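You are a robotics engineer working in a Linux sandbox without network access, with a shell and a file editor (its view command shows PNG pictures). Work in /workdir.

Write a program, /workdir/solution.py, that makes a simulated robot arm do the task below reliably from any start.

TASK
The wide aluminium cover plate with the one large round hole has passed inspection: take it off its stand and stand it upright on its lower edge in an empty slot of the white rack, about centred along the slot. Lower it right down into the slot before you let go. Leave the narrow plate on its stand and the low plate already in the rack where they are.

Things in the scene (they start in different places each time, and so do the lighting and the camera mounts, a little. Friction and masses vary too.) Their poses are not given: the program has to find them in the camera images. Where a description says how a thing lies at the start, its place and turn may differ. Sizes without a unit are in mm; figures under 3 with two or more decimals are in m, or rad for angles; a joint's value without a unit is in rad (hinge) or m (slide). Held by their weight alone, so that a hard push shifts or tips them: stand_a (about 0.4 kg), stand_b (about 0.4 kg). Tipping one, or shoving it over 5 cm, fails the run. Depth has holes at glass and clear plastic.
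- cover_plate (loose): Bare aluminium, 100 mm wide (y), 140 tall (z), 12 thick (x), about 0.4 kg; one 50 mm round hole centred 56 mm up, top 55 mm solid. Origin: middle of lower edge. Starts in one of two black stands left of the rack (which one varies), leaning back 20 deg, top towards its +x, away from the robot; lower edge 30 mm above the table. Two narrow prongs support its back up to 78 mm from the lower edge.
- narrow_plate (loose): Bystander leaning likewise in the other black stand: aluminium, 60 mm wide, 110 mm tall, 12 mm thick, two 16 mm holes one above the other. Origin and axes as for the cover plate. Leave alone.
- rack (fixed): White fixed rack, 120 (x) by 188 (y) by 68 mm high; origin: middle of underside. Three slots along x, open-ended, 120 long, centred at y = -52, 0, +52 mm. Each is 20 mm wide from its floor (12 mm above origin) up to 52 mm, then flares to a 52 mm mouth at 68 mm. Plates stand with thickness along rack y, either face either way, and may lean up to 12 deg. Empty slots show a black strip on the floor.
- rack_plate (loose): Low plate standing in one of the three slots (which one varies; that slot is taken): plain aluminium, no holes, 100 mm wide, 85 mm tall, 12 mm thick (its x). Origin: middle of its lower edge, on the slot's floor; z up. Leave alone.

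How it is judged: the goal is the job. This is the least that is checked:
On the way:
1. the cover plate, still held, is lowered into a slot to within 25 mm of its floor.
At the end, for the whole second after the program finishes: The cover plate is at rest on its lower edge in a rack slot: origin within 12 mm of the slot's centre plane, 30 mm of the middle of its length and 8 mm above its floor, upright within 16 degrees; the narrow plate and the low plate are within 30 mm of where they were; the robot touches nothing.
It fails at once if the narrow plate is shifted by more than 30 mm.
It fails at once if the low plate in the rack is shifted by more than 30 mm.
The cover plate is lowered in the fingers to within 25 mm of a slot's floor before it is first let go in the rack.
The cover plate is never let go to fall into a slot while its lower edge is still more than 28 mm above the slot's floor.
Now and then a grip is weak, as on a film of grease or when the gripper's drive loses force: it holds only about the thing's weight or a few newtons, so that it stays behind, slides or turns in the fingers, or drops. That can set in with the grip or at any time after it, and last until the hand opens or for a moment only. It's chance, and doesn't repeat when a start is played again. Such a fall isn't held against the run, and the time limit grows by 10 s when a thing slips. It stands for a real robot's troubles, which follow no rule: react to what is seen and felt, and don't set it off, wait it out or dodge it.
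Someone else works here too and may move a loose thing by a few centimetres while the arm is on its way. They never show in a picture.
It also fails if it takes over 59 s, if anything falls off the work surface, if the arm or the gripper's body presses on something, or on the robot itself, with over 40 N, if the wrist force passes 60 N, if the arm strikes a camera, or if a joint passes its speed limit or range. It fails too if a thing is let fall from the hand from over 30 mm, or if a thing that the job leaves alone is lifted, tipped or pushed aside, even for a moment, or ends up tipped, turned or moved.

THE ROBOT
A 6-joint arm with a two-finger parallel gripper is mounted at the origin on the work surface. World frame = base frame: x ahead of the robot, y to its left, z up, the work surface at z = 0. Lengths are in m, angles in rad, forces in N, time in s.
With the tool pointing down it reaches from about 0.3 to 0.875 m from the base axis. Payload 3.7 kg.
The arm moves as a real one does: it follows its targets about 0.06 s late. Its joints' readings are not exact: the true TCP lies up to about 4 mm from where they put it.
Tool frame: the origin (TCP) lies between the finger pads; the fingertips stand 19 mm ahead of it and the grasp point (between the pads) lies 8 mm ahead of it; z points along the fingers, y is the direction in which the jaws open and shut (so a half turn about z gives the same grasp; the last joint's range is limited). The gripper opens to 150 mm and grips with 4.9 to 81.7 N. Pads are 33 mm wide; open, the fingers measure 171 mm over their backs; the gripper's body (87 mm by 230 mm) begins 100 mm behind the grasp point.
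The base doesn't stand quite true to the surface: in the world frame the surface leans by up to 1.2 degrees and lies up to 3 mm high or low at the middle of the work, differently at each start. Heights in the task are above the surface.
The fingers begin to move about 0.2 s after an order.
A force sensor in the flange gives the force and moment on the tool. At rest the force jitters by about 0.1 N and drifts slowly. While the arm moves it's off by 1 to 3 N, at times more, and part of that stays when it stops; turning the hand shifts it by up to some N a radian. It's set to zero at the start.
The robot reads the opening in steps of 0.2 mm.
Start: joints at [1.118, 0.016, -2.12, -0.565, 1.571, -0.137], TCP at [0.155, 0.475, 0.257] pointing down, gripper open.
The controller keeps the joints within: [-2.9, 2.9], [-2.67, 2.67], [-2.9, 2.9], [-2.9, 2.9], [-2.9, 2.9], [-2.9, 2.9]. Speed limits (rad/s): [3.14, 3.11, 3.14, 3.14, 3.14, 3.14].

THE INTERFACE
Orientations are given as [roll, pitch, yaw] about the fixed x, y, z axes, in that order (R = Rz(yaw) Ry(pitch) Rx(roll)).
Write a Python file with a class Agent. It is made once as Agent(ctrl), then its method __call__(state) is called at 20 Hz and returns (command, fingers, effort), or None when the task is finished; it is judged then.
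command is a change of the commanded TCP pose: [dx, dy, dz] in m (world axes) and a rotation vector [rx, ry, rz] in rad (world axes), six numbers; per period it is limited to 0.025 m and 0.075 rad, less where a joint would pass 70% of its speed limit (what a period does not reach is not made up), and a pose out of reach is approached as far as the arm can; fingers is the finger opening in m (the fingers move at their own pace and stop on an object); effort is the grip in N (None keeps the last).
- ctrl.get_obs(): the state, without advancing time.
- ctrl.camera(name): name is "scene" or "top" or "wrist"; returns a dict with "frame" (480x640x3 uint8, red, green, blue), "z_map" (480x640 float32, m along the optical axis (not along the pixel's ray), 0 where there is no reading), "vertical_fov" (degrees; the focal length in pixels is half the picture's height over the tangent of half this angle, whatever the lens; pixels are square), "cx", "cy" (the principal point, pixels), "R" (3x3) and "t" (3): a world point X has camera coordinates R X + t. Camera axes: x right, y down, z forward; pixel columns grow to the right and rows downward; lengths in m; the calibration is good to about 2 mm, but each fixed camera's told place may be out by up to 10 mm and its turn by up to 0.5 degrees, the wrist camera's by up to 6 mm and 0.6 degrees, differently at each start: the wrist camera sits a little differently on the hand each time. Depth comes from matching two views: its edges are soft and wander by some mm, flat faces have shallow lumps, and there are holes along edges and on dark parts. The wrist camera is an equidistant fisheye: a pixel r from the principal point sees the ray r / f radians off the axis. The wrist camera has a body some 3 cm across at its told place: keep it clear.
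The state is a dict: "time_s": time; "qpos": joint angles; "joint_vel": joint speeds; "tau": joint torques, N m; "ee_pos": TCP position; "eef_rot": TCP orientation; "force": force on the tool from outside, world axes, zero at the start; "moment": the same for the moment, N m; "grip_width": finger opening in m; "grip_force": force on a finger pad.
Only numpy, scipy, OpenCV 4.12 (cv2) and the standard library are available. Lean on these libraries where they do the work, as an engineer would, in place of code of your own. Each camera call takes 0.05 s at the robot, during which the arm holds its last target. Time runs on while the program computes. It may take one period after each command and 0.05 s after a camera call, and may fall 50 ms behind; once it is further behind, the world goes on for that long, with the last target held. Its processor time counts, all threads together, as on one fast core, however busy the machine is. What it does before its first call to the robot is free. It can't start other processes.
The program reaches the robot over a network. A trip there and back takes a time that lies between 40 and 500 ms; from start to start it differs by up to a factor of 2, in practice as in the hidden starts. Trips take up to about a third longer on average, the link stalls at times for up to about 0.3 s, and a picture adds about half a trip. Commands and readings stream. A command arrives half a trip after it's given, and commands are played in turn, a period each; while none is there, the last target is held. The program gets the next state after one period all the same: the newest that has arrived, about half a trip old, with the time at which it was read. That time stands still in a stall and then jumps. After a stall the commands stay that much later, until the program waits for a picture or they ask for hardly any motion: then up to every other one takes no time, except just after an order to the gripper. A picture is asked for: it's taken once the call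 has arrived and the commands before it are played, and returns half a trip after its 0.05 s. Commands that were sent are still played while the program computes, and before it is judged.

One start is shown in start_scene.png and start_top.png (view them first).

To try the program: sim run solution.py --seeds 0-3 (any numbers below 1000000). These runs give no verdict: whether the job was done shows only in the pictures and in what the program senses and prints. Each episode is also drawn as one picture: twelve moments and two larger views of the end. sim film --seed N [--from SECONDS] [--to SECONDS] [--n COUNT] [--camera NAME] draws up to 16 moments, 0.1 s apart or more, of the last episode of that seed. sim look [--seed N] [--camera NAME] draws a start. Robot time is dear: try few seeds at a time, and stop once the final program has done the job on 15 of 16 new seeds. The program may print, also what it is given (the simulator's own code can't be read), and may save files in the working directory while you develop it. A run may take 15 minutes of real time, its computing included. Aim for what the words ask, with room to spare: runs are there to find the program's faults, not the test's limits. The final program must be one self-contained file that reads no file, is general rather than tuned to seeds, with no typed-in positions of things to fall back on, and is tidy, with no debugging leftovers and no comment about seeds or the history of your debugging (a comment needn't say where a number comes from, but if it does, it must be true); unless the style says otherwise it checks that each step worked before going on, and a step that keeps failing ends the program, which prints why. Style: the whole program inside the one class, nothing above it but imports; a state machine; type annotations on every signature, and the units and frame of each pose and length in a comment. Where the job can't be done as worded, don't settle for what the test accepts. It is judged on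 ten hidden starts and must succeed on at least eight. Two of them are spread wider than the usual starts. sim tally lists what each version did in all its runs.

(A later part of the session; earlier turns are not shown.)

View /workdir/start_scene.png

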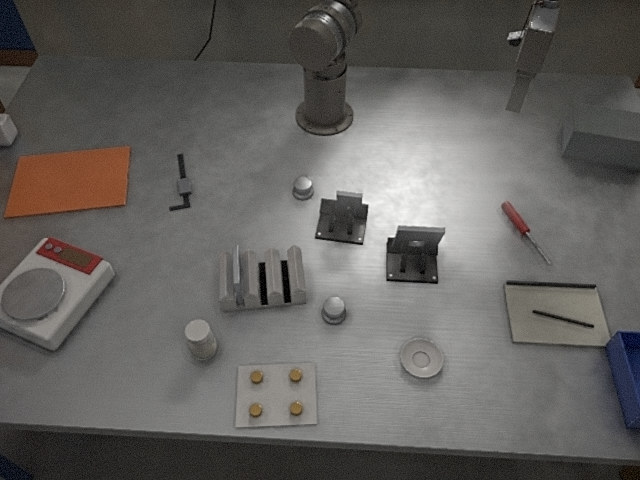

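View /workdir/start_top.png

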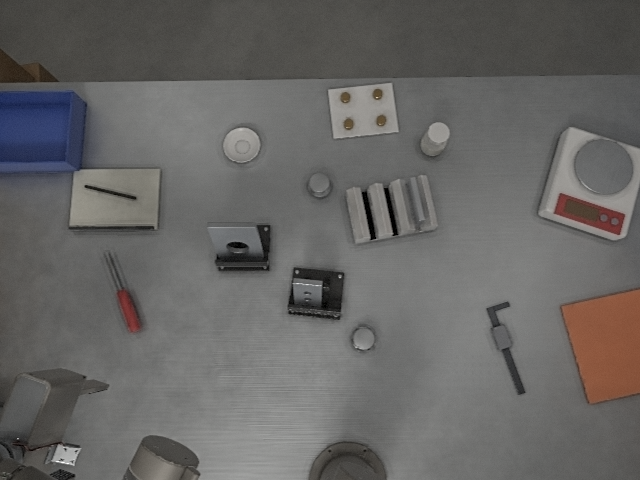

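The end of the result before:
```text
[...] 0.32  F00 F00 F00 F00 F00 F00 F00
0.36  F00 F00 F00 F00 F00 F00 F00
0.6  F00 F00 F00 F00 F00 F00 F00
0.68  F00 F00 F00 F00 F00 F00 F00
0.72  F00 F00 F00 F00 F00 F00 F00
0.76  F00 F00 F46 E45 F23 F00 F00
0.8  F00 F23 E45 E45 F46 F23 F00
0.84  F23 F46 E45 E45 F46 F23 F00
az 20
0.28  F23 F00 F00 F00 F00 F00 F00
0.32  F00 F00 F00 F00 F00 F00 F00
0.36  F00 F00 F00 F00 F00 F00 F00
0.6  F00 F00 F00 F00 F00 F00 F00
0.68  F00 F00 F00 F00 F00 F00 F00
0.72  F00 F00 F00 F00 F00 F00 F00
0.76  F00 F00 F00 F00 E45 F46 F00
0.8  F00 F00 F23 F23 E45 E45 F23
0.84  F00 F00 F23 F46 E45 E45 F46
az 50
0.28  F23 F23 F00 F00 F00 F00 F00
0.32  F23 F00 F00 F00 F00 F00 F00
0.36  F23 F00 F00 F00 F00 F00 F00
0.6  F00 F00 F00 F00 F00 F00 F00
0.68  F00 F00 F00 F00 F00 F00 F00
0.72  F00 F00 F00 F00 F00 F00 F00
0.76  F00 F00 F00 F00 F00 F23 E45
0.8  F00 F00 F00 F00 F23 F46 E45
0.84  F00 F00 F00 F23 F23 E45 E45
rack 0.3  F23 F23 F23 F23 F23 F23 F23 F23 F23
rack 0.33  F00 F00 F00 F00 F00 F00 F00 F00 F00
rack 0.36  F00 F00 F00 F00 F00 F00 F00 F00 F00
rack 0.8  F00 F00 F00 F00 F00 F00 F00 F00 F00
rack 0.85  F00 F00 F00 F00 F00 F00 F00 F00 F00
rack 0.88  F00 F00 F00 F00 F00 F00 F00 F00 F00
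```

```bash
cd /workdir; cat > stress.py <<'E'


Logged=Agent
class Agent(Logged):
    k=0
    def rng(s): return np.random.default_rng(int(abs(s.shots[1]['shot']['t'][0])*1e7))
    def _best_pick(s,*a,**k):
        p=Logged._best_pick(s,*a,**k); s.k+=1
        if s.k==1:   # pretend that the plate was moved after it was seen
            an=s.rng().uniform(0,6.28); s.plate=s._shift(0.03*np.cos(an),0.03*np.sin(an),0)@s.plate; print('MOVED',round(an,1))
        else:        # take it shallow and askew, and forget that later
            s.nominal=p.tool; p.tool=s._shift(0,0.005,0.028)@p.tool@s._turn('y',s.rng().choice([-.25,.25])); s._slanted=lambda p:False
        return p
    def _detour(s,*a):
        return Logged._detour(s,*a)
    def _seat(s,h):
        if s.cur=='carry' and s.nominal is not None: s.pick.tool=s.nominal; s.nominal=None; s.nudge=ERR
        return Logged._seat(s,h)
E
(cat solution.py devtail.py; echo ERR=0.0065; cat stress.py) > st.py; sim run st.py --seeds 28-30 | grep -v drawn; (cat solution.py devtail.py; echo "SALT,LO,HI=2,25,65"; cat droptail.py) > drop.py; sim run drop.py --seeds 31-34
```

```text
seed 28: ran (32.61 s, 0.36 s of it while the program computed)
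  peaks (forces smoothed over 0.04 s; joint_speed as a share of its limit): {'wrist_N': 13.23, 'joint_speed': 0.58}
  printed:
    [0.0 survey #0] [0.0 inspect #3] [4.4 plan #4] MOVED 2.4
    [4.5 approach #4] 6.0 s: the plate has been moved
    [6.0 inspect #5] [7.5 plan #6] [7.6 approach #6] tag 45606
    [11.5 grip #8] [12.5 lift #8] [13.8 carry #9] [17.3 align #9] 18.6 s: the plate has shifted by 47 mm in the hand
    [18.6 align #10] [19.9 lower #11] 23.1 s: the plate caught on the way into the slot
    [23.1 align #12] [24.5 lower #13] [28.9 release #15] [30.1 verify #15] The cover plate stands in the rack.
    tag 45606
seed 29: ran (30.07 s, 0.28 s of it while the program computed)
  peaks (forces smoothed over 0.04 s; joint_speed as a share of its limit): {'wrist_N': 7.66, 'joint_speed': 0.54}
  printed:
    [0.0 survey #0] [0.0 inspect #3] [4.6 plan #4] MOVED 2.9
    [4.8 approach #4] 6.3 s: the plate has been moved
    [6.3 inspect #5] [8.0 plan #6] [8.1 approach #6] tag 61428
    [12.5 grip #8] [13.6 lift #8] [14.9 carry #9] [19.3 align #9] 20.7 s: the plate has shifted by 55 mm in the hand
    [20.7 align #10] [22.2 lower #11] [26.2 release #13] [27.3 verify #13] The cover plate stands in the rack.
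    tag 61428
seed 30: ran (31.07 s, 0.33 s of it while the program computed)
  peaks (forces smoothed over 0.04 s; joint_speed as a share of its limit): {'wrist_N': 10.13, 'joint_speed': 0.56}
  printed:
    [0.0 survey #0] [0.0 inspect #3] [4.4 plan #4] MOVED 3.8
    [4.5 approach #4] 5.8 s: the plate has been moved
    [5.8 inspect #5] [7.1 plan #6] [7.2 approach #6] tag 57106
    [11.2 grip #8] [12.1 lift #8] [13.3 carry #9] [16.8 align #9] 18.0 s: the plate has shifted by 55 mm in the hand
    [18.0 align #10] [19.4 lower #11] 22.5 s: the plate caught on the way into the slot
    [22.5 align #12] [23.9 lower #13] [27.5 release #15] [28.6 verify #15] The cover plate stands in the rack.
    tag 57106
3 run
seed 31: ran (54.38 s, 0.44 s of it while the program computed)
  peaks (forces smoothed over 0.04 s; joint_speed as a share of its limit): {'wrist_N': 12.82, 'joint_speed': 0.55}
  printed:
    [0.0 survey #0] [0.0 inspect #3] [4.1 plan #4] [4.1 approach #4] [8.2 grip #6] [9.2 lift #6] [10.5 carry #7] dropat 26
    12.4 s: the plate fell out of the hand
    [12.4 search #7] [12.7 inspect #8] [14.7 plan #9] [14.9 gauge #9] [17.4 plan #10] [17.5 approach #10] tag 66324
    [23.6 grip #12] [24.4 lift #12] [25.6 relay #13] [31.7 plan #13] [31.8 approach #13] [37.0 grip #15] [37.8 lift #15] [39.0 carry #16] [44.3 align #16] [45.7 lower #17] [50.4 release #19] [51.9 verify #19] The cover plate stands in the rack.
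    tag 66324
seed 32: ran (46.97 s, 0.46 s of it while the program computed)
  peaks (forces smoothed over 0.04 s; joint_speed as a share of its limit): {'wrist_N': 8.36, 'joint_speed': 0.53}
  printed:
    [0.0 survey #0] [0.0 inspect #3] [3.5 plan #4] [3.6 approach #4] [7.5 grip #6] [8.3 lift #6] [9.4 carry #7] dropat 39
    11.9 s: the plate fell out of the hand
    [11.9 search #7] [12.2 inspect #8] [13.7 plan #9] [13.8 gauge #9] [15.5 plan #10] [15.6 approach #10] tag 16467
    [20.9 grip #12] [21.6 lift #12] [22.7 relay #13] [27.4 plan #13] [27.4 approach #13] [32.4 grip #15] [33.1 lift #15] [34.2 carry #16] [37.8 align #16] [39.2 lower #17] [43.3 release #19] [44.7 verify #19] The cover plate stands in the rack.
    tag 16467
seed 33: ran (56.17 s, 0.36 s of it while the program computed)
  peaks (forces smoothed over 0.04 s; joint_speed as a share of its limit): {'wrist_N': 14.9, 'joint_speed': 0.53}
  printed:
    [0.0 survey #0] [0.0 inspect #3] [4.3 plan #4] [4.4 approach #4] [8.6 grip #6] [9.6 lift #6] [11.0 carry #7] dropat 25
    12.9 s: the plate fell out of the hand
    [12.9 search #7] [13.2 inspect #8] [15.3 plan #9] [15.4 gauge #9] [17.5 plan #10] [17.6 approach #10] tag 18326
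    [23.0 grip #12] [23.8 lift #12] [25.0 relay #13] [30.9 plan #13] [31.0 approach #13] [37.3 grip #15] [38.1 lift #15] [39.4 carry #16] [44.2 align #16] 45.4 s: the plate has shifted by 13 mm in the hand
    [45.4 align #17] [46.9 lower #18] [52.0 release #20] [53.5 verify #20] The cover plate stands in the rack.
    tag 18326
seed 34: ran (52.39 s, 0.47 s of it while the program computed)
  peaks (forces smoothed over 0.04 s; joint_speed as a share of its limit): {'wrist_N': 14.67, 'joint_speed': 0.53}
  printed:
    [0.0 survey #0] [0.0 inspect #3] [4.8 plan #4] [5.0 approach #4] [9.3 grip #6] [10.4 lift #6] [11.8 carry #7] dropat 29
    14.0 s: the plate fell out of the hand
    [14.0 search #7] [14.3 inspect #8] [16.8 plan #9] [16.9 approach #9] tag 21808
    [22.6 grip #11] [23.4 lift #11] [24.7 relay #12] [29.2 plan #12] [29.3 approach #12] [35.8 grip #14] [36.6 lift #14] [38.0 carry #15] [41.8 align #15] [43.3 lower #16] [48.1 release #18] [49.6 verify #18] The cover plate stands in the rack.
    tag 21808
seed 31 drawn, picture: /workdir/pics/film_48_31.png
seed 32 drawn, picture: /workdir/pics/film_48_32.png
seed 33 drawn, picture: /workdir/pics/film_48_33.png
seed 34 drawn, picture: /workdir/pics/film_48_34.png
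4 run
```

```bash
cd /workdir; cat > mu.py <<'E'


Logged=Agent
class Agent(Logged):
    def _let_go(s,*a):
        yield from s._move(s._seat(0.003),0.02); yield from s._wait(14); rest=s._force(); n=len(s.forces)
        yield from s._move(s._seat(-0.014),0.004,guard=45); yield from s._wait(14)
        print('press',np.round([(f-rest)[2] for f in s.forces[n::6]]))
        return (yield from Logged._let_go(s,*a))
E
cat solution.py devtail.py mu.py > st.py; sim run st.py --seeds 35-36 | grep -v drawn
```

View /workdir/pics/film_48_33.png

```bash
cd /workdir; cat solution.py
```

```text
seed 35: ran (28.87 s, 0.18 s of it while the program computed)
  peaks (forces smoothed over 0.04 s; joint_speed as a share of its limit): {'wrist_N': 40.03, 'joint_speed': 0.51}
  printed:
    [0.0 survey #0] [0.0 inspect #3] [2.8 plan #4] [2.9 approach #4] [6.6 grip #6] [7.5 lift #6] [8.6 carry #7] [13.5 align #7] [14.5 lower #8] [19.2 release #10] press [-0.  0. -0.  0.  1.  7. 13. 17. 21. 25. 28. 33. 37. 40. 42. 42. 44. 44.]
    [26.6 verify #10] The cover plate stands in the rack.
    tag 19990
seed 36: ran (40.18 s, 0.31 s of it while the program computed)
  peaks (forces smoothed over 0.04 s; joint_speed as a share of its limit): {'wrist_N': 42.69, 'joint_speed': 0.53}
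  printed:
    [0.0 survey #0] [0.0 inspect #3] [3.9 plan #4] [4.0 approach #4] [7.9 grip #6] [8.8 lift #6] press [-0. -0.  0.]
    15.4 s: the plate slipped as it was lifted
    [15.4 inspect #7] [16.8 plan #8] [16.9 approach #8] tag 05917
    [20.8 grip #10] [21.8 lift #10] [22.9 carry #11] [25.3 align #11] [26.4 lower #12] [31.2 release #14] press [ 0.  0. -0.  0.  0.  7. 14. 20. 24. 29. 33. 39. 42. 44. 45.]
    [37.8 verify #14] The cover plate stands in the rack.
    tag 05917
2 run
```

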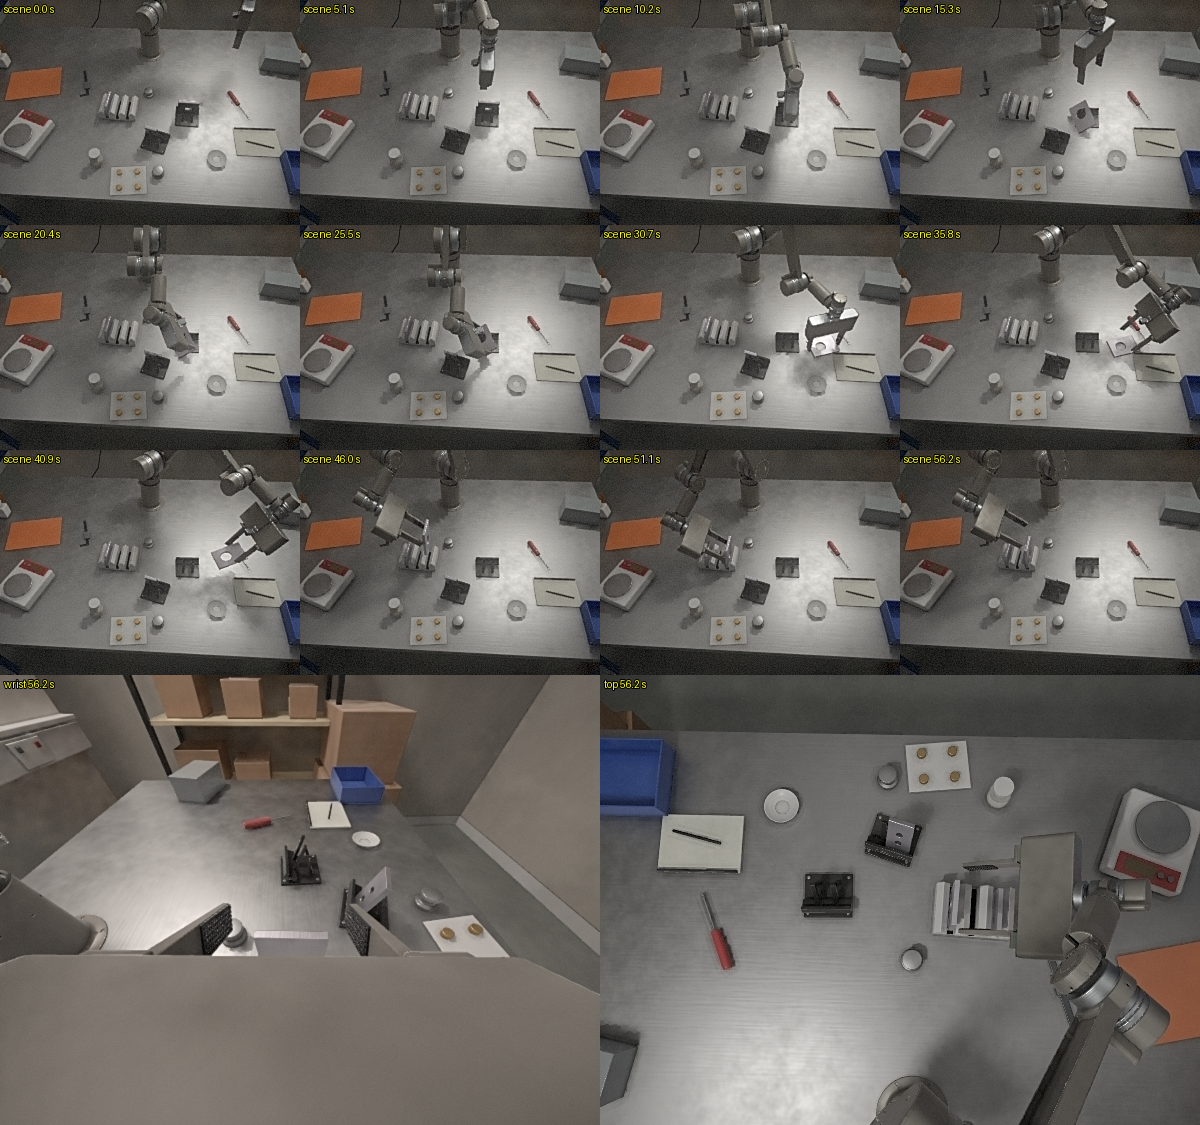

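```text
from collections import Counter
from itertools import product
from types import SimpleNamespace
from typing import Any, Generator, Iterator, Optional

import cv2
import numpy as np
from scipy import ndimage, optimize, spatial
from scipy.spatial.transform import Rotation, Slerp


class Agent:
    """Takes the cover plate off its stand and stands it in an empty slot of the rack.

    A state machine: each `_state_*` method yields one command per period and returns the next state's name.

        survey > inspect > plan > approach > grip > lift > carry > align > lower > release > verify > done

    A plate that has moved or stayed behind leads back to `inspect`, one that has fallen to `search`. If it
    cannot be stood up from where it lies, `relay` first lays it down in a better place.

    Units: m, rad, s, N. A pose is a 4x4 matrix; poses, points and directions are in the world frame
    unless their comment names another. The frames:
        tool:  origin at the TCP, z along the fingers, y along the jaws' travel
        plate: origin in the middle of the lower edge, x through the thickness, y across, z to the top edge
        rack:  origin in the middle of the underside, x along the slots, z up
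        table: origin on the work surface under the world's origin, z along the surface's normal
    """

    Array = np.ndarray
    View = SimpleNamespace  # a depth picture with its geometry, see _look
    Pick = SimpleNamespace  # a way to hold the plate, see _picks
    Motion = Generator[np.ndarray, None, bool]  # yields commands, returns whether it ran to its end
    State = Generator[np.ndarray, None, str]  # yields commands, returns the next state

    # The cover plate (m, plate frame) and its lean on the stand (rad).
    WIDTH, HEIGHT, THICKNESS = 0.100, 0.140, 0.012
    HOLE_Z, HOLE_RADIUS = 0.056, 0.025
    MIDDLE = np.array([0.0, 0.0, HEIGHT / 2])
    CORNERS = np.array(list(product([0.0], [-WIDTH / 2, WIDTH / 2], [0.0, HEIGHT])))
    LEAN = np.radians(20)
    # The rack (m, rack frame): the slots' y, their floor's z, and the z of the ridges between them.
    SLOTS, FLOOR_Z, RIDGE_Z = (-0.052, 0.0, 0.052), 0.012, 0.068
    # The arm's links (m), fitted to its joint and TCP readings; the tool's axes in the last link's.
    SHOULDER_Z, SIDE_OFFSET = 0.2746, 0.0682
    UPPER_ARM, FOREARM, WRIST, HAND = 0.4156, 0.3268, 0.2126, 0.2578
    FLANGE = Rotation.from_matrix([[0, -1, 0], [0, 0, -1], [1, 0, 0]])
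    # The fingers (m, tool frame): tips and pad width, then two features measured with the wrist camera.
    TIP_Z, PAD_HALF_WIDTH = 0.019, 0.0165
    PAD_BACK_Z, FINGER_SIDE_X = -0.0485, 0.0147
    # Height maps (table frame): cell size (m), x and y of the first cell (m), number of cells.
    CELL, MAP_CORNER, MAP_SHAPE = 0.004, np.array([0.1, -0.7]), (225, 350)

    PERIOD = 0.05  # s
    STIFFNESS = 6000.0  # N/m, of the arm against a contact
    LOOK_Z = 0.27  # m, world: TCP height for looking and for travelling empty
    CARRY_Z = 0.235  # m, world: height of the carried plate's middle, clear of the narrow plate
    STANDOFF = 0.08  # m: the hand stops this far from a grasp for a last look
    HOVER = 0.11  # m above the slot's floor: the lower edge waits here, clear of the ridges
    LIGHT_GRIP, FIRM_GRIP = 20.0, 70.0  # N; under the light grip the plate slides before the wrist overloads
    MAX_VISITS = 8  # of any one state

    def __init__(self, ctrl: Any) -> None:
        cv2.setNumThreads(1)
        self.ctrl = ctrl
        self.state: dict = {}
        self.forces: list = []  # N, world: every reading so far
        self.opening, self.effort = 0.150, self.LIGHT_GRIP  # m, N: the gripper's order
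        self.target = np.eye(4)  # commanded tool pose
        self.rays: dict = {}  # per camera: each pixel's ray at unit depth, camera frame
        self.told_mount = self.mount = np.eye(4)  # wrist camera in the tool frame: as told, as calibrated
        self.relief = np.zeros(self.MAP_SHAPE)  # height map of the scene at the start
        self.rack = self.plate = np.eye(4)  # latest poses
        self.rack_is_measured = False  # by the wrist camera
        self.overview = self.View()  # the wrist picture in which the plate was last recognised
        self.obstacles = self.relief  # height map of everything else, as of that picture
        self.backdrop = self.View()  # the scene camera's picture of the start
        self.slot = 0.0  # m, rack frame: y of the chosen slot
        self.nudge = 0.0  # m, rack frame: correction to that y, learnt by touch
        self.site, self.normal = np.zeros(3), np.zeros(3)  # where to look for the plate, and which way it may face
        self.misses = 0  # viewpoints from which that has failed
        self.searches = 0  # made with the scene camera since the plate was last recognised
        self.pick = self.Pick()
        self.loaded = False  # whether the plate should be in the hand
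        self.why = "no progress"
        self.machine = self._run()

    def __call__(self, state: dict) -> Optional[tuple]:
        self.state = state
        self.forces.append(np.array(state["force"]))
        command = next(self.machine, None)
        return None if command is None else (command, self.opening, self.effort)

    def _run(self) -> Iterator[Array]:
        self.target = self._measured_tool()
        visits: Counter = Counter()
        name = "survey"
        while name != "done":
            visits[name] += 1
            if visits[name] > self.MAX_VISITS:
                print(f"Giving up at step '{name}': {self.why}.")
                return
            name = yield from getattr(self, "_state_" + name)()
        print("The cover plate stands in the rack.")

    def _setback(self, why: str, next_state: str) -> str:
        self.why = why
        print(f"{self.state['time_s']:.1f} s: {why}")
        return next_state

    # ------------------------------------------------------------------ states

    def _state_survey(self) -> State:
        """Calibrate the wrist camera, and find the rack and the plate roughly from above."""
        yield from self._wait(1)
        if not self._calibrate_wrist():
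            return self._setback("the wrist camera does not see the fingers", "survey")
        view = self._look("top")
        self.backdrop = self._look("scene")
        self.relief = self._height_map(view, view.points)[0]
        rack, plate = self._find_rack(view), self._find_leaning_plate(view)
        if rack is None or plate is None:
            return self._setback("the top camera does not see both the rack and the cover plate", "survey")
        self.rack, self.plate = rack, plate
        self.slot = self._choose_slot(view)
        self._expect(plate)
        stand = np.linalg.norm(self._map_xy() - self.site[:2], axis=2) < 0.075
        self.relief[stand] = np.minimum(self.relief[stand], 0.075)  # about what is left once the plate is gone
        self.opening = 0.06
        return "inspect"

    def _state_search(self) -> State:
        """Find out roughly where the plate has fallen."""
        if self.target[2, 3] < self.LOOK_Z:
            yield from self._move(self._at_height(self.target, self.LOOK_Z), 0.3)
        yield from self._wait(6)
        places = self._new_things(self._look("scene"))
        if places:
            self.site, self.normal = places[self.searches % len(places)]
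        self.searches, self.opening = self.searches + 1, 0.150
        return "inspect"

    def _state_inspect(self) -> State:
        """Recognise the plate by its outline and its hole."""
        viewpoints = self._viewpoints()
        yield from self._travel(viewpoints[self.misses % len(viewpoints)])
        self.overview = yield from self._free_look()
        self.misses += 1
        plate = self._find_face(self.overview, self.site, 0.18)
        if plate is None:
            return self._setback("the cover plate is not in sight", "inspect" if self.misses % 2 else "search")
        self.plate, self.searches = plate, 0
        self.obstacles = self._obstacle_map(self.overview)
        self._refine_rack(self.overview)
        return "plan"

    def _state_plan(self) -> State:
        """Choose how to take the plate."""
        yield from self._wait(1)
        self._expect(self.plate)
        pick = self._best_pick(self.plate, self.target)
        if pick is None:
            return self._setback("there is no room to take the plate", "inspect")
        self.pick, self.misses = pick, 0
        # A slanted hold leaves the wrist camera a poor view of the rack.
        return "gauge" if self._slanted(pick) and not self.rack_is_measured else "approach"

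    def _state_gauge(self) -> State:
        """Measure the rack with the empty hand."""
        tool = self._pointing_down(self.rack[:3, 3], self._yaw(self.rack)) @ self._shift(-0.04, 0, 0)
        yield from self._travel(tool)
        self._refine_rack((yield from self._settled_look()))
        if not self.rack_is_measured:
            return self._setback("the wrist camera cannot make out the rack", "gauge")
        return "plan"

    def _state_approach(self) -> State:
        """Stop short of the plate, see that it is still there, and bring the fingers around it."""
        self.opening = self.pick.opening
        yield from self._travel(self._backed_off(self.plate @ self.pick.tool, self.STANDOFF))
        view = yield from self._free_look()
        plate = self._track_plate(view, self.plate, 0.015)
        if plate is None or self._gap(plate, self.plate) > 0.012:
            return self._setback("the plate has been moved", "inspect")
        self.plate = plate
        goal = plate @ self.pick.tool
        goal[2, 3] += max(0.0, 0.0015 - self._tip_height(goal, self.opening, view.table))
        rest = self._force()
        yield from self._move(self._backed_off(goal, self.STANDOFF - 0.015), 0.1)
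        if (yield from self._move(self._backed_off(goal, 0.006), 0.08, guard=8.0)):
            yield from self._move(goal, 0.03, guard=8.0)
        yield from self._wait(2)
        view = yield from self._settled_look()
        if np.linalg.norm(view.tool[:3, 3] - goal[:3, 3]) > 0.006 or np.linalg.norm(self._force() - rest) > 25.0:
            yield from self._move(self._backed_off(view.tool, self.STANDOFF), 0.1)
            return self._setback("the fingers met something on the way in", "inspect")
        plate = self._track_plate(view, self.plate, 0.012)
        if plate is None or self._gap(plate, self.plate) > 0.008:
            yield from self._move(self._backed_off(view.tool, self.STANDOFF), 0.1)
            return self._setback("the plate is not between the fingers", "inspect")
        self.plate = plate
        off_centre = self._into(view.tool, self._apply(plate, self.pick.tool[:3, 3]))[1]
        if abs(off_centre) > 0.0015:
            yield from self._move(self.target @ self._shift(0, off_centre, 0), 0.03)
        return "grip"

    def _state_grip(self) -> State:
        """Close the fingers and see that they stop at the plate's size."""
        self.opening, self.effort = 0.0, self.pick.effort
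        for _ in range(40):
            yield from self._wait(1)
            if self.state["grip_force"] > 0.6 * self.effort and self._holding():
                break
        if not self._holding():
            yield from self._let_go()
            return self._setback("the fingers did not close on the plate", "inspect")
        self.pick.tool = np.linalg.inv(self.plate) @ self.target
        self.loaded = True
        return "lift"

    def _state_lift(self) -> State:
        """Lift a little and see that the plate comes along; if not, set it back and take it anew."""
        before = np.linalg.inv(self.pick.tool)  # the plate in the tool frame
        yield from self._move(self._backed_off(self.target, 0.012), 0.05)
        view = yield from self._settled_look()
        slip = self._update_hold(view)
        if slip is not None and self.pick.direct and self.pick.span == self.WIDTH:
            grasp = [0, 0, self.pick.tool[2, 3]]  # plate frame; swinging towards upright about it does no harm
            slip = np.linalg.norm(self._apply(before, grasp) - self._into(self.pick.tool, grasp))
        if slip is None or slip > 0.007:
            raised = 0.0 if slip is None else (view.tool @ np.linalg.inv(self.pick.tool) - self.plate)[2, 3]
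            yield from self._move(self._backed_off(self.target, -np.clip(raised, 0, 0.012)), 0.03, guard=8.0)
            yield from self._let_go()
            return self._setback("the plate slipped as it was lifted", "inspect")
        return "carry" if self.pick.spot is None else "relay"

    def _state_relay(self) -> State:
        """Lay a fallen plate down on free table, turned so that it can be stood up from there."""
        goal = self.pick.spot @ self.pick.tool
        overhang = self.target[2, 3] - self._apply(self.plate, self.CORNERS)[:, 2].min()  # m, of the plate under the TCP
        height = max(self.target[2, 3], self.pick.clearance + max(overhang, goal[2, 3]) + 0.025)
        if not ((yield from self._move(self._at_height(self.target, height), 0.2))
                and (yield from self._swing(self._at_height(goal, height), 0.25))
                and (yield from self._move(self._backed_off(goal, 0.012), 0.15))):
            return self._lost()
        yield from self._move(self._backed_off(goal, 0.001), 0.02, guard=8.0)
        yield from self._let_go()
        self.plate = self.pick.spot
        return "plan"

    def _state_carry(self) -> State:
        """Draw the plate clear, and bring it upright over the slot."""
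        middle = self._into(self.pick.tool, self.MIDDLE)  # tool frame
        clear, hover = self._backed_off(self.target, 0.025), self._seat(self.HOVER)
        start = clear
        if not self._slanted(self.pick):  # righting it about its lower edge takes it away from the prongs
            plate = clear @ np.linalg.inv(self.pick.tool)
            start = self._shift(*plate[:3, 3]) @ self._turn("z", self._yaw(plate)) @ self.pick.tool
        start, end = (self._shift(0, 0, self.CARRY_Z - self._apply(tool, middle)[2]) @ tool for tool in (start, hover))
        via = self._detour(self._apply(start, middle), self._apply(end, middle))
        if not ((yield from self._move(clear, 0.1)) and (yield from self._move(start, 0.2))
                and (yield from self._swing(end, 0.25, middle, via)) and (yield from self._move(hover, 0.15))):
            return self._lost()
        return "align"

    def _state_align(self) -> State:
        """Measure the held plate and the rack in one picture, and line the plate up with the slot."""
        view = yield from self._free_look()
        slip = self._update_hold(view)
        if not self._holding():
            return self._lost()
        if slip is None:
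            return self._setback("the plate cannot be made out in the hand", "align")
        if slip > 0.004:
            self.effort = self.FIRM_GRIP
        self._refine_rack(view)
        if not self.rack_is_measured:
< truncated lines 278-788 >
...own)
        return (heights * ndimage.binary_opening(heights > 0.006, np.ones((2, 2)))).astype(np.float32)

    def _new_things(self, view: View) -> list:
        """The places where the scene camera sees something on the table that was not there at the start,
        the largest first, each with its rough upward normal."""
        height = self._into(view.table, view.grid)[..., 2]
        arm = cv2.dilate((view.valid & (height > 0.19)).astype(np.uint8), np.ones((13, 13))) > 0
        known = view.valid & self.backdrop.valid & ~arm & (height > -0.02) & (np.linalg.norm(view.grid, axis=2) > 0.16)
        nearer = cv2.blur(np.clip(self.backdrop.depth - view.depth, -0.02, 0.02) * known, (17, 17))
        labels, count = ndimage.label(nearer > 0.006)
        sizes = ndimage.sum_labels(nearer, labels, np.arange(1, count + 1))
        self.dbg = (nearer, np.sort(sizes)[::-1][:4])
        places = []
        for index in np.argsort(-sizes)[:3]:
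            points = view.grid[known & (labels == index + 1) & (self.backdrop.depth - view.depth > 0.006)]
            if sizes[index] > 10.0:
                points = points[points[:, 2] >= np.percentile(points[:, 2], 30)]
                normal = np.linalg.eigh(np.cov(points.T))[1][:, 0]
                places.append((np.median(points, axis=0), normal * np.copysign(1, normal[2])))
        return places

    # ------------------------------------------------------------------ seeing the rack

    def _gable(self, y: Array) -> Array:
        """Height (m) at `y` (m, rack frame) of the 45 degree slopes that fall from the rack's four ridges."""
        pitch = self.SLOTS[2]
        return self.RIDGE_Z - np.abs((np.clip(np.floor(y / pitch), -2, 1) + 0.5) * pitch - y)

    def _find_rack(self, view: View) -> Optional[Array]:
        """The rack's rough pose, by matching its shape to the height map."""
        relief = np.minimum(self.relief, 0.06)
        u, v = (np.indices((65, 65)) - 32) * self.CELL
        best, rack = 0.6, None
        for yaw in np.radians(np.arange(-88, 90, 4)):
            x, y = u * np.cos(yaw) + v * np.sin(yaw), v * np.cos(yaw) - u * np.sin(yaw)
            top = self._gable(y)
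            model = np.where(top > 0.05, np.minimum(top, 0.06), 0.025) * (np.abs(x) < 0.06) * (np.abs(y) < 0.094)
            model = cv2.GaussianBlur(model.astype(np.float32), (0, 0), 1)
            _, score, _, (column, row) = cv2.minMaxLoc(cv2.matchTemplate(relief, model, cv2.TM_CCOEFF_NORMED))
            if score > best:
                centre = self.MAP_CORNER + (np.array([row, column]) + 32) * self.CELL
                best, rack = score, view.table @ self._shift(*centre, 0) @ self._turn("z", yaw)
        return rack

    def _refine_rack(self, view: View) -> None:
        """Improve the rack's pose by fitting its slopes to a wrist picture, if that shows enough of it."""
        guess = np.linalg.inv(view.table) @ self.rack
        rack = view.table @ self._shift(*guess[:2, 3], 0) @ self._turn("z", self._yaw(guess))
        if not self.rack_is_measured:
            self.rack = rack
        points = self._into(rack, view.points)
        points = points[np.all(np.abs(points - [0, 0, 0.062]) < [0.09, 0.12, 0.007], axis=1)]
        if len(points) < 1000:
            return
        x, y, z = points[::len(points) // 1500 + 1].T

        def misfit(p: Any) -> np.ndarray:  # p: the rack's y, yaw and z against the guess
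            return self._gable(y * np.cos(p[1]) - x * np.sin(p[1]) - p[0]) + p[2] - z

        starts = product(np.linspace(-0.032, 0.032, 17), np.linspace(-0.09, 0.09, 7), [0.0])
        start = min(starts, key=lambda p: np.minimum(np.abs(misfit(p)), 0.006).mean() + 0.01 * abs(p[0]))
        fit = optimize.least_squares(misfit, start, loss="cauchy", f_scale=0.001, x_scale=[1, 20, 1])
        good = np.abs(fit.fun) < 0.002
        ends = np.percentile((x * np.cos(fit.x[1]) + y * np.sin(fit.x[1]))[good], [1, 99]) if good.any() else [0, 0]
        self.dbg = (len(points), good.mean(), fit.x, ends, np.ptp(y[good]))
        if good.mean() > 0.6 and 0.100 < np.ptp(ends) < 0.130 and np.ptp(y[good]) > (0.04 if self.rack_is_measured else 0.12):
            self.rack = rack @ self._turn("z", fit.x[1]) @ self._shift(np.mean(ends), fit.x[0], 0)
            self.rack_is_measured = True

    # ------------------------------------------------------------------ seeing the plate

    def _plate_distance(self, points: Array) -> Array:
        """Distance (m) of points (plate frame) from the plate's bounding box."""
        beyond = np.abs(points - self.MIDDLE) - np.array([self.THICKNESS, self.WIDTH, self.HEIGHT]) / 2
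        return np.linalg.norm(np.maximum(beyond, 0), axis=-1)

    def _find_leaning_plate(self, view: View) -> Optional[Array]:
        """The plate's rough pose on its stand: the thing whose top edge has the right height and length."""
        grid = self._into(view.table, view.grid)
        arm = cv2.dilate((view.valid & (grid[..., 2] > 0.2)).astype(np.uint8), np.ones((15, 15))) > 0
        reach = np.hypot(grid[..., 0], grid[..., 1])
        high = view.valid & ~arm & (grid[..., 2] > 0.11) & (reach > 0.25) & (reach < 0.9)
        labels, _ = ndimage.label(cv2.dilate(high.astype(np.uint8), np.ones((3, 3))))
        best, plate = 0.03, None
        for index, box in enumerate(ndimage.find_objects(labels), 1):
            points = grid[box][(labels[box] == index) & high[box]]
            if len(points) < 80:
                continue
            top = np.percentile(points[:, 2], 95)
            edge = points[points[:, 2] > top - 0.02, :2]
            across, along = np.linalg.eigh(np.cov(edge.T))[1].T
            across = across * np.sign(across[0])
            error = abs(top - 0.03 - self.HEIGHT * np.cos(self.LEAN)) + abs(np.ptp(edge @ along) - self.WIDTH) / 2
            if error < best:
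                pose = view.table @ self._shift(*edge.mean(axis=0), top) @ self._turn("z", np.arctan2(*across[::-1]))
                best, plate = error, pose @ self._turn("y", self.LEAN) @ self._shift(0, 0, -self.HEIGHT)
        return plate

    def _flat_patches(self, points: Array, eye: Array) -> Iterator[Array]:
        """Poses of the largest flat patches among points, x along the normal and away from the point `eye`."""
        rng = np.random.default_rng(0)
        while len(points) > 150:
            around = points[spatial.cKDTree(points).query(rng.choice(points, 100), 40)[1]]
            means = around.mean(axis=1)
            normals = np.linalg.svd(around - means[:, None], full_matrices=False)[2][:, 2]
            offsets = points[None, ::3] - means[:, None]
            flat = (np.abs(np.einsum("spk,sk->sp", offsets, normals)) < 0.002) & (np.linalg.norm(offsets, axis=2) < 0.09)
            best = np.argmax(flat.sum(axis=1))
            mean, normal = means[best], normals[best]
            for _ in range(4):
                member = (np.abs((points - mean) @ normal) < 0.002) & (np.linalg.norm(points - mean, axis=1) < 0.09)
                if member.sum() < 100:
                    return
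                mean = points[member].mean(axis=0)
                along, _, normal = np.linalg.svd(points[member] - mean, full_matrices=False)[2]
            normal = normal * np.sign(normal @ (mean - eye))
            yield self._pose(np.c_[normal, along, np.cross(normal, along)], mean)
            points = points[~member]

    def _evidence(self, view: View, plane: Array, cell: float, reach: int) -> Array:
        """A raster of the y-z plane of a pose, `reach` cells of size `cell` (m) each way: 1 where the wrist
        camera sees a surface in the plane, -1 where it sees through it, 0 where it cannot tell."""
        y, z = (np.indices((2 * reach + 1,) * 2) - reach) * cell
        rays = self._apply(np.linalg.inv(view.camera) @ plane, np.dstack([0 * y, y, z]))
        off_axis = np.hypot(rays[..., 0], rays[..., 1]) + 1e-9
        pixels = view.centre + rays[..., :2] * (view.focal * np.arctan2(off_axis, rays[..., 2]) / off_axis)[..., None]
        depth = cv2.remap(view.depth, pixels.astype(np.float32), None, cv2.INTER_NEAREST)
        behind = (1 - depth / rays[..., 2]) * self._into(plane, view.camera[:3, 3])[0]
        return ((depth > 0) * ((np.abs(behind) < 0.003) - 1.0 * (behind >= 0.003))).astype(np.float32)

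    def _face_model(self, y: Array, z: Array) -> Array:
        """The evidence that the plate's face gives at y, z (m from its middle), with a margin around it."""
        outside = np.maximum(np.abs(y) - self.WIDTH / 2, np.abs(z) - self.HEIGHT / 2)
        hole = np.hypot(y, z + self.HEIGHT / 2 - self.HOLE_Z) < self.HOLE_RADIUS
        return np.where(hole | (outside > 0), -1.0 * (outside < 0.012), 1.0).astype(np.float32)

    def _find_face(self, view: View, near: Array, radius: float) -> Optional[Array]:
        """The plate's pose, however it lies within `radius` (m) of a point; its x points away from the camera."""
        points = self._things(view) if not self.loaded else view.points[::5]
        points = points[np.linalg.norm(points - near, axis=1) < radius].astype(float)
        cell = 0.003
        y, z = (np.indices((69, 69)) - 34) * cell
        angles = np.radians(np.arange(0, 360, 6))
        models = [self._face_model(y * np.cos(a) + z * np.sin(a), z * np.cos(a) - y * np.sin(a)) for a in angles]
        for _, plane in zip(range(8), self._flat_patches(points, view.camera[:3, 3])):
            evidence = self._evidence(view, plane, cell, 58)
            peaks = [cv2.minMaxLoc(cv2.matchTemplate(evidence, model, cv2.TM_CCORR)) for model in models]
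            best = int(np.argmax([peak[1] for peak in peaks]))
            column, row = peaks[best][3]
            face = plane @ self._shift(0, (row - 24) * cell, (column - 24) * cell) @ self._turn("x", angles[best])
            plate = self._refine_face(view, face @ self._shift(self.THICKNESS / 2, 0, -self.HEIGHT / 2))
            if plate is not None:
                return plate
        return None

    def _refine_face(self, view: View, plate: Array) -> Optional[Array]:
        """Improve a plate pose from the face that the camera sees; None unless outline and hole agree."""
        to_face = self._shift(-self.THICKNESS / 2, 0, self.HEIGHT / 2)
        face = plate @ to_face
        points = view.points[np.abs(view.points - face[:3, 3]).max(axis=1) < 0.09]
        for band in (0.006, 0.0025):
            x, y, z = self._into(face, points).T
            solid = (np.abs(x) < band) & (np.abs(y) < 0.043) & (np.abs(z) < 0.063) & (np.hypot(y, z + 0.014) > 0.032)
            if solid.sum() < 200:
                return None
            dx, by_y, by_z = np.linalg.lstsq(np.c_[np.ones(len(x)), y, z][solid], x[solid], rcond=None)[0]
            face = face @ self._shift(dx, 0, 0) @ self._turn("y", by_z) @ self._turn("z", -by_y)
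        evidence = cv2.GaussianBlur(self._evidence(view, face, 0.001, 100), (0, 0), 1.5)
        y, z = np.mgrid[-61:62:2, -81:82:2]  # mm from the face's middle
        model = self._face_model(y / 1000, z / 1000)

        def seen(p: np.ndarray) -> np.ndarray:  # p: y and z in mm, turn in 0.01 rad
            c, s = np.cos(p[2] / 100), np.sin(p[2] / 100)
            return ndimage.map_coordinates(evidence, [c * y - s * z + 100 + p[0], s * y + c * z + 100 + p[1]], order=1)

        p = optimize.minimize(lambda p: -np.mean(model * seen(p)), np.zeros(3), method="Nelder-Mead", options={
            "initial_simplex": np.r_[np.zeros((1, 3)), 3 * np.eye(3)], "xatol": 0.2, "fatol": 1e-3}).x
        found = seen(p)
        solid, hole = found[model > 0].mean(), found[np.hypot(y, z + 14) < 20].mean()
        conflict = np.maximum(-model * found, 0).sum() / np.abs(model * found).sum()
        self.dbg = (solid, hole, conflict)
        if solid < 0.35 or hole > -0.1 or conflict > 0.13:
            return None
        return face @ self._shift(0, p[0] / 1000, p[1] / 1000) @ self._turn("x", p[2] / 100) @ np.linalg.inv(to_face)

    def _fit_edges(self, view: View, plate: Array, slab: float) -> Optional[Array]:
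        """Improve a plate pose seen edge-on, from its edges near the grasp and within `slab` (m) of its plane."""
        grasp = self.pick.tool[:3, 3]
        points = self._into(plate, view.points) - grasp
        points = points[(np.abs(points[:, 0]) < slab) & (np.linalg.norm(points, axis=1) < 0.075)]
        if len(points) < 150:
            return None

        def misfit(p: np.ndarray, seen: np.ndarray) -> np.ndarray:  # p: shift in y and z, turn about the grasp
            y, z, c, s = seen[:, 1] - p[0], seen[:, 2] - p[1], np.cos(p[2]), np.sin(p[2])
            across, up = c * y + s * z + grasp[1], c * z - s * y + grasp[2] - self.HEIGHT / 2
            return np.maximum(np.abs(across) - self.WIDTH / 2, np.abs(up) - self.HEIGHT / 2)

        starts = np.array(list(product(np.linspace(-0.024, 0.024, 13), np.linspace(-0.048, 0.012, 16),
                                       np.linspace(-0.8, 0.8, 21))))
        cost = np.minimum(np.abs(misfit(starts.T[..., None], points[::len(points) // 200 + 1])), 0.004).mean(axis=1)
        start = starts[np.argmin(cost + np.abs(starts) @ [3e-3, 3e-3, 1e-4])]
        fit = optimize.least_squares(lambda p: np.r_[misfit(p, points), (p - start) * [0.05, 0.05, 0.002]], start,
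                                     loss="cauchy", f_scale=0.001, x_scale=[1, 1, 20])
        good = np.abs(misfit(fit.x, points)) < 0.002
        self.dbg = (good.mean(), fit.x, len(points), points[good, 0].std())
        if good.mean() < 0.6 or points[good, 0].std() > 0.0046:  # a wider spread: turned out of the plane
            return None
        shift = grasp + [points[good, 0].mean(), fit.x[0], fit.x[1]]
        return plate @ self._shift(*shift) @ self._turn("x", fit.x[2]) @ self._shift(*-grasp)

    def _track_plate(self, view: View, plate: Array, slab: float) -> Optional[Array]:
        """The plate's pose near a guess, by whichever part of it faces the camera in the present pick."""
        if self.pick.span == self.THICKNESS:
            return self._fit_edges(view, plate, slab)
        return self._refine_face(view, plate)

    def _update_hold(self, view: View) -> Optional[float]:
        """Measure how the plate sits in the hand; returns how far (m) it has slipped, None if it is not seen."""
        if not self._holding():
            return None
        expected = view.tool @ np.linalg.inv(self.pick.tool)
        plate = self._track_plate(view, expected, 0.004)
        if plate is None and self.pick.span > self.THICKNESS:
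            plate = self._find_face(view, view.tool[:3, 3], 0.12)
            if plate is not None and plate[:3, 1] @ expected[:3, 1] < 0:
                plate = plate @ self._turn("z", np.pi)
        if plate is None:
            return None
        self.pick.tool = np.linalg.inv(plate) @ view.tool
        if self.pick.span == self.THICKNESS:
            self.pick.tool[0, 3] = 0.0
        return self._gap(plate, expected)
```

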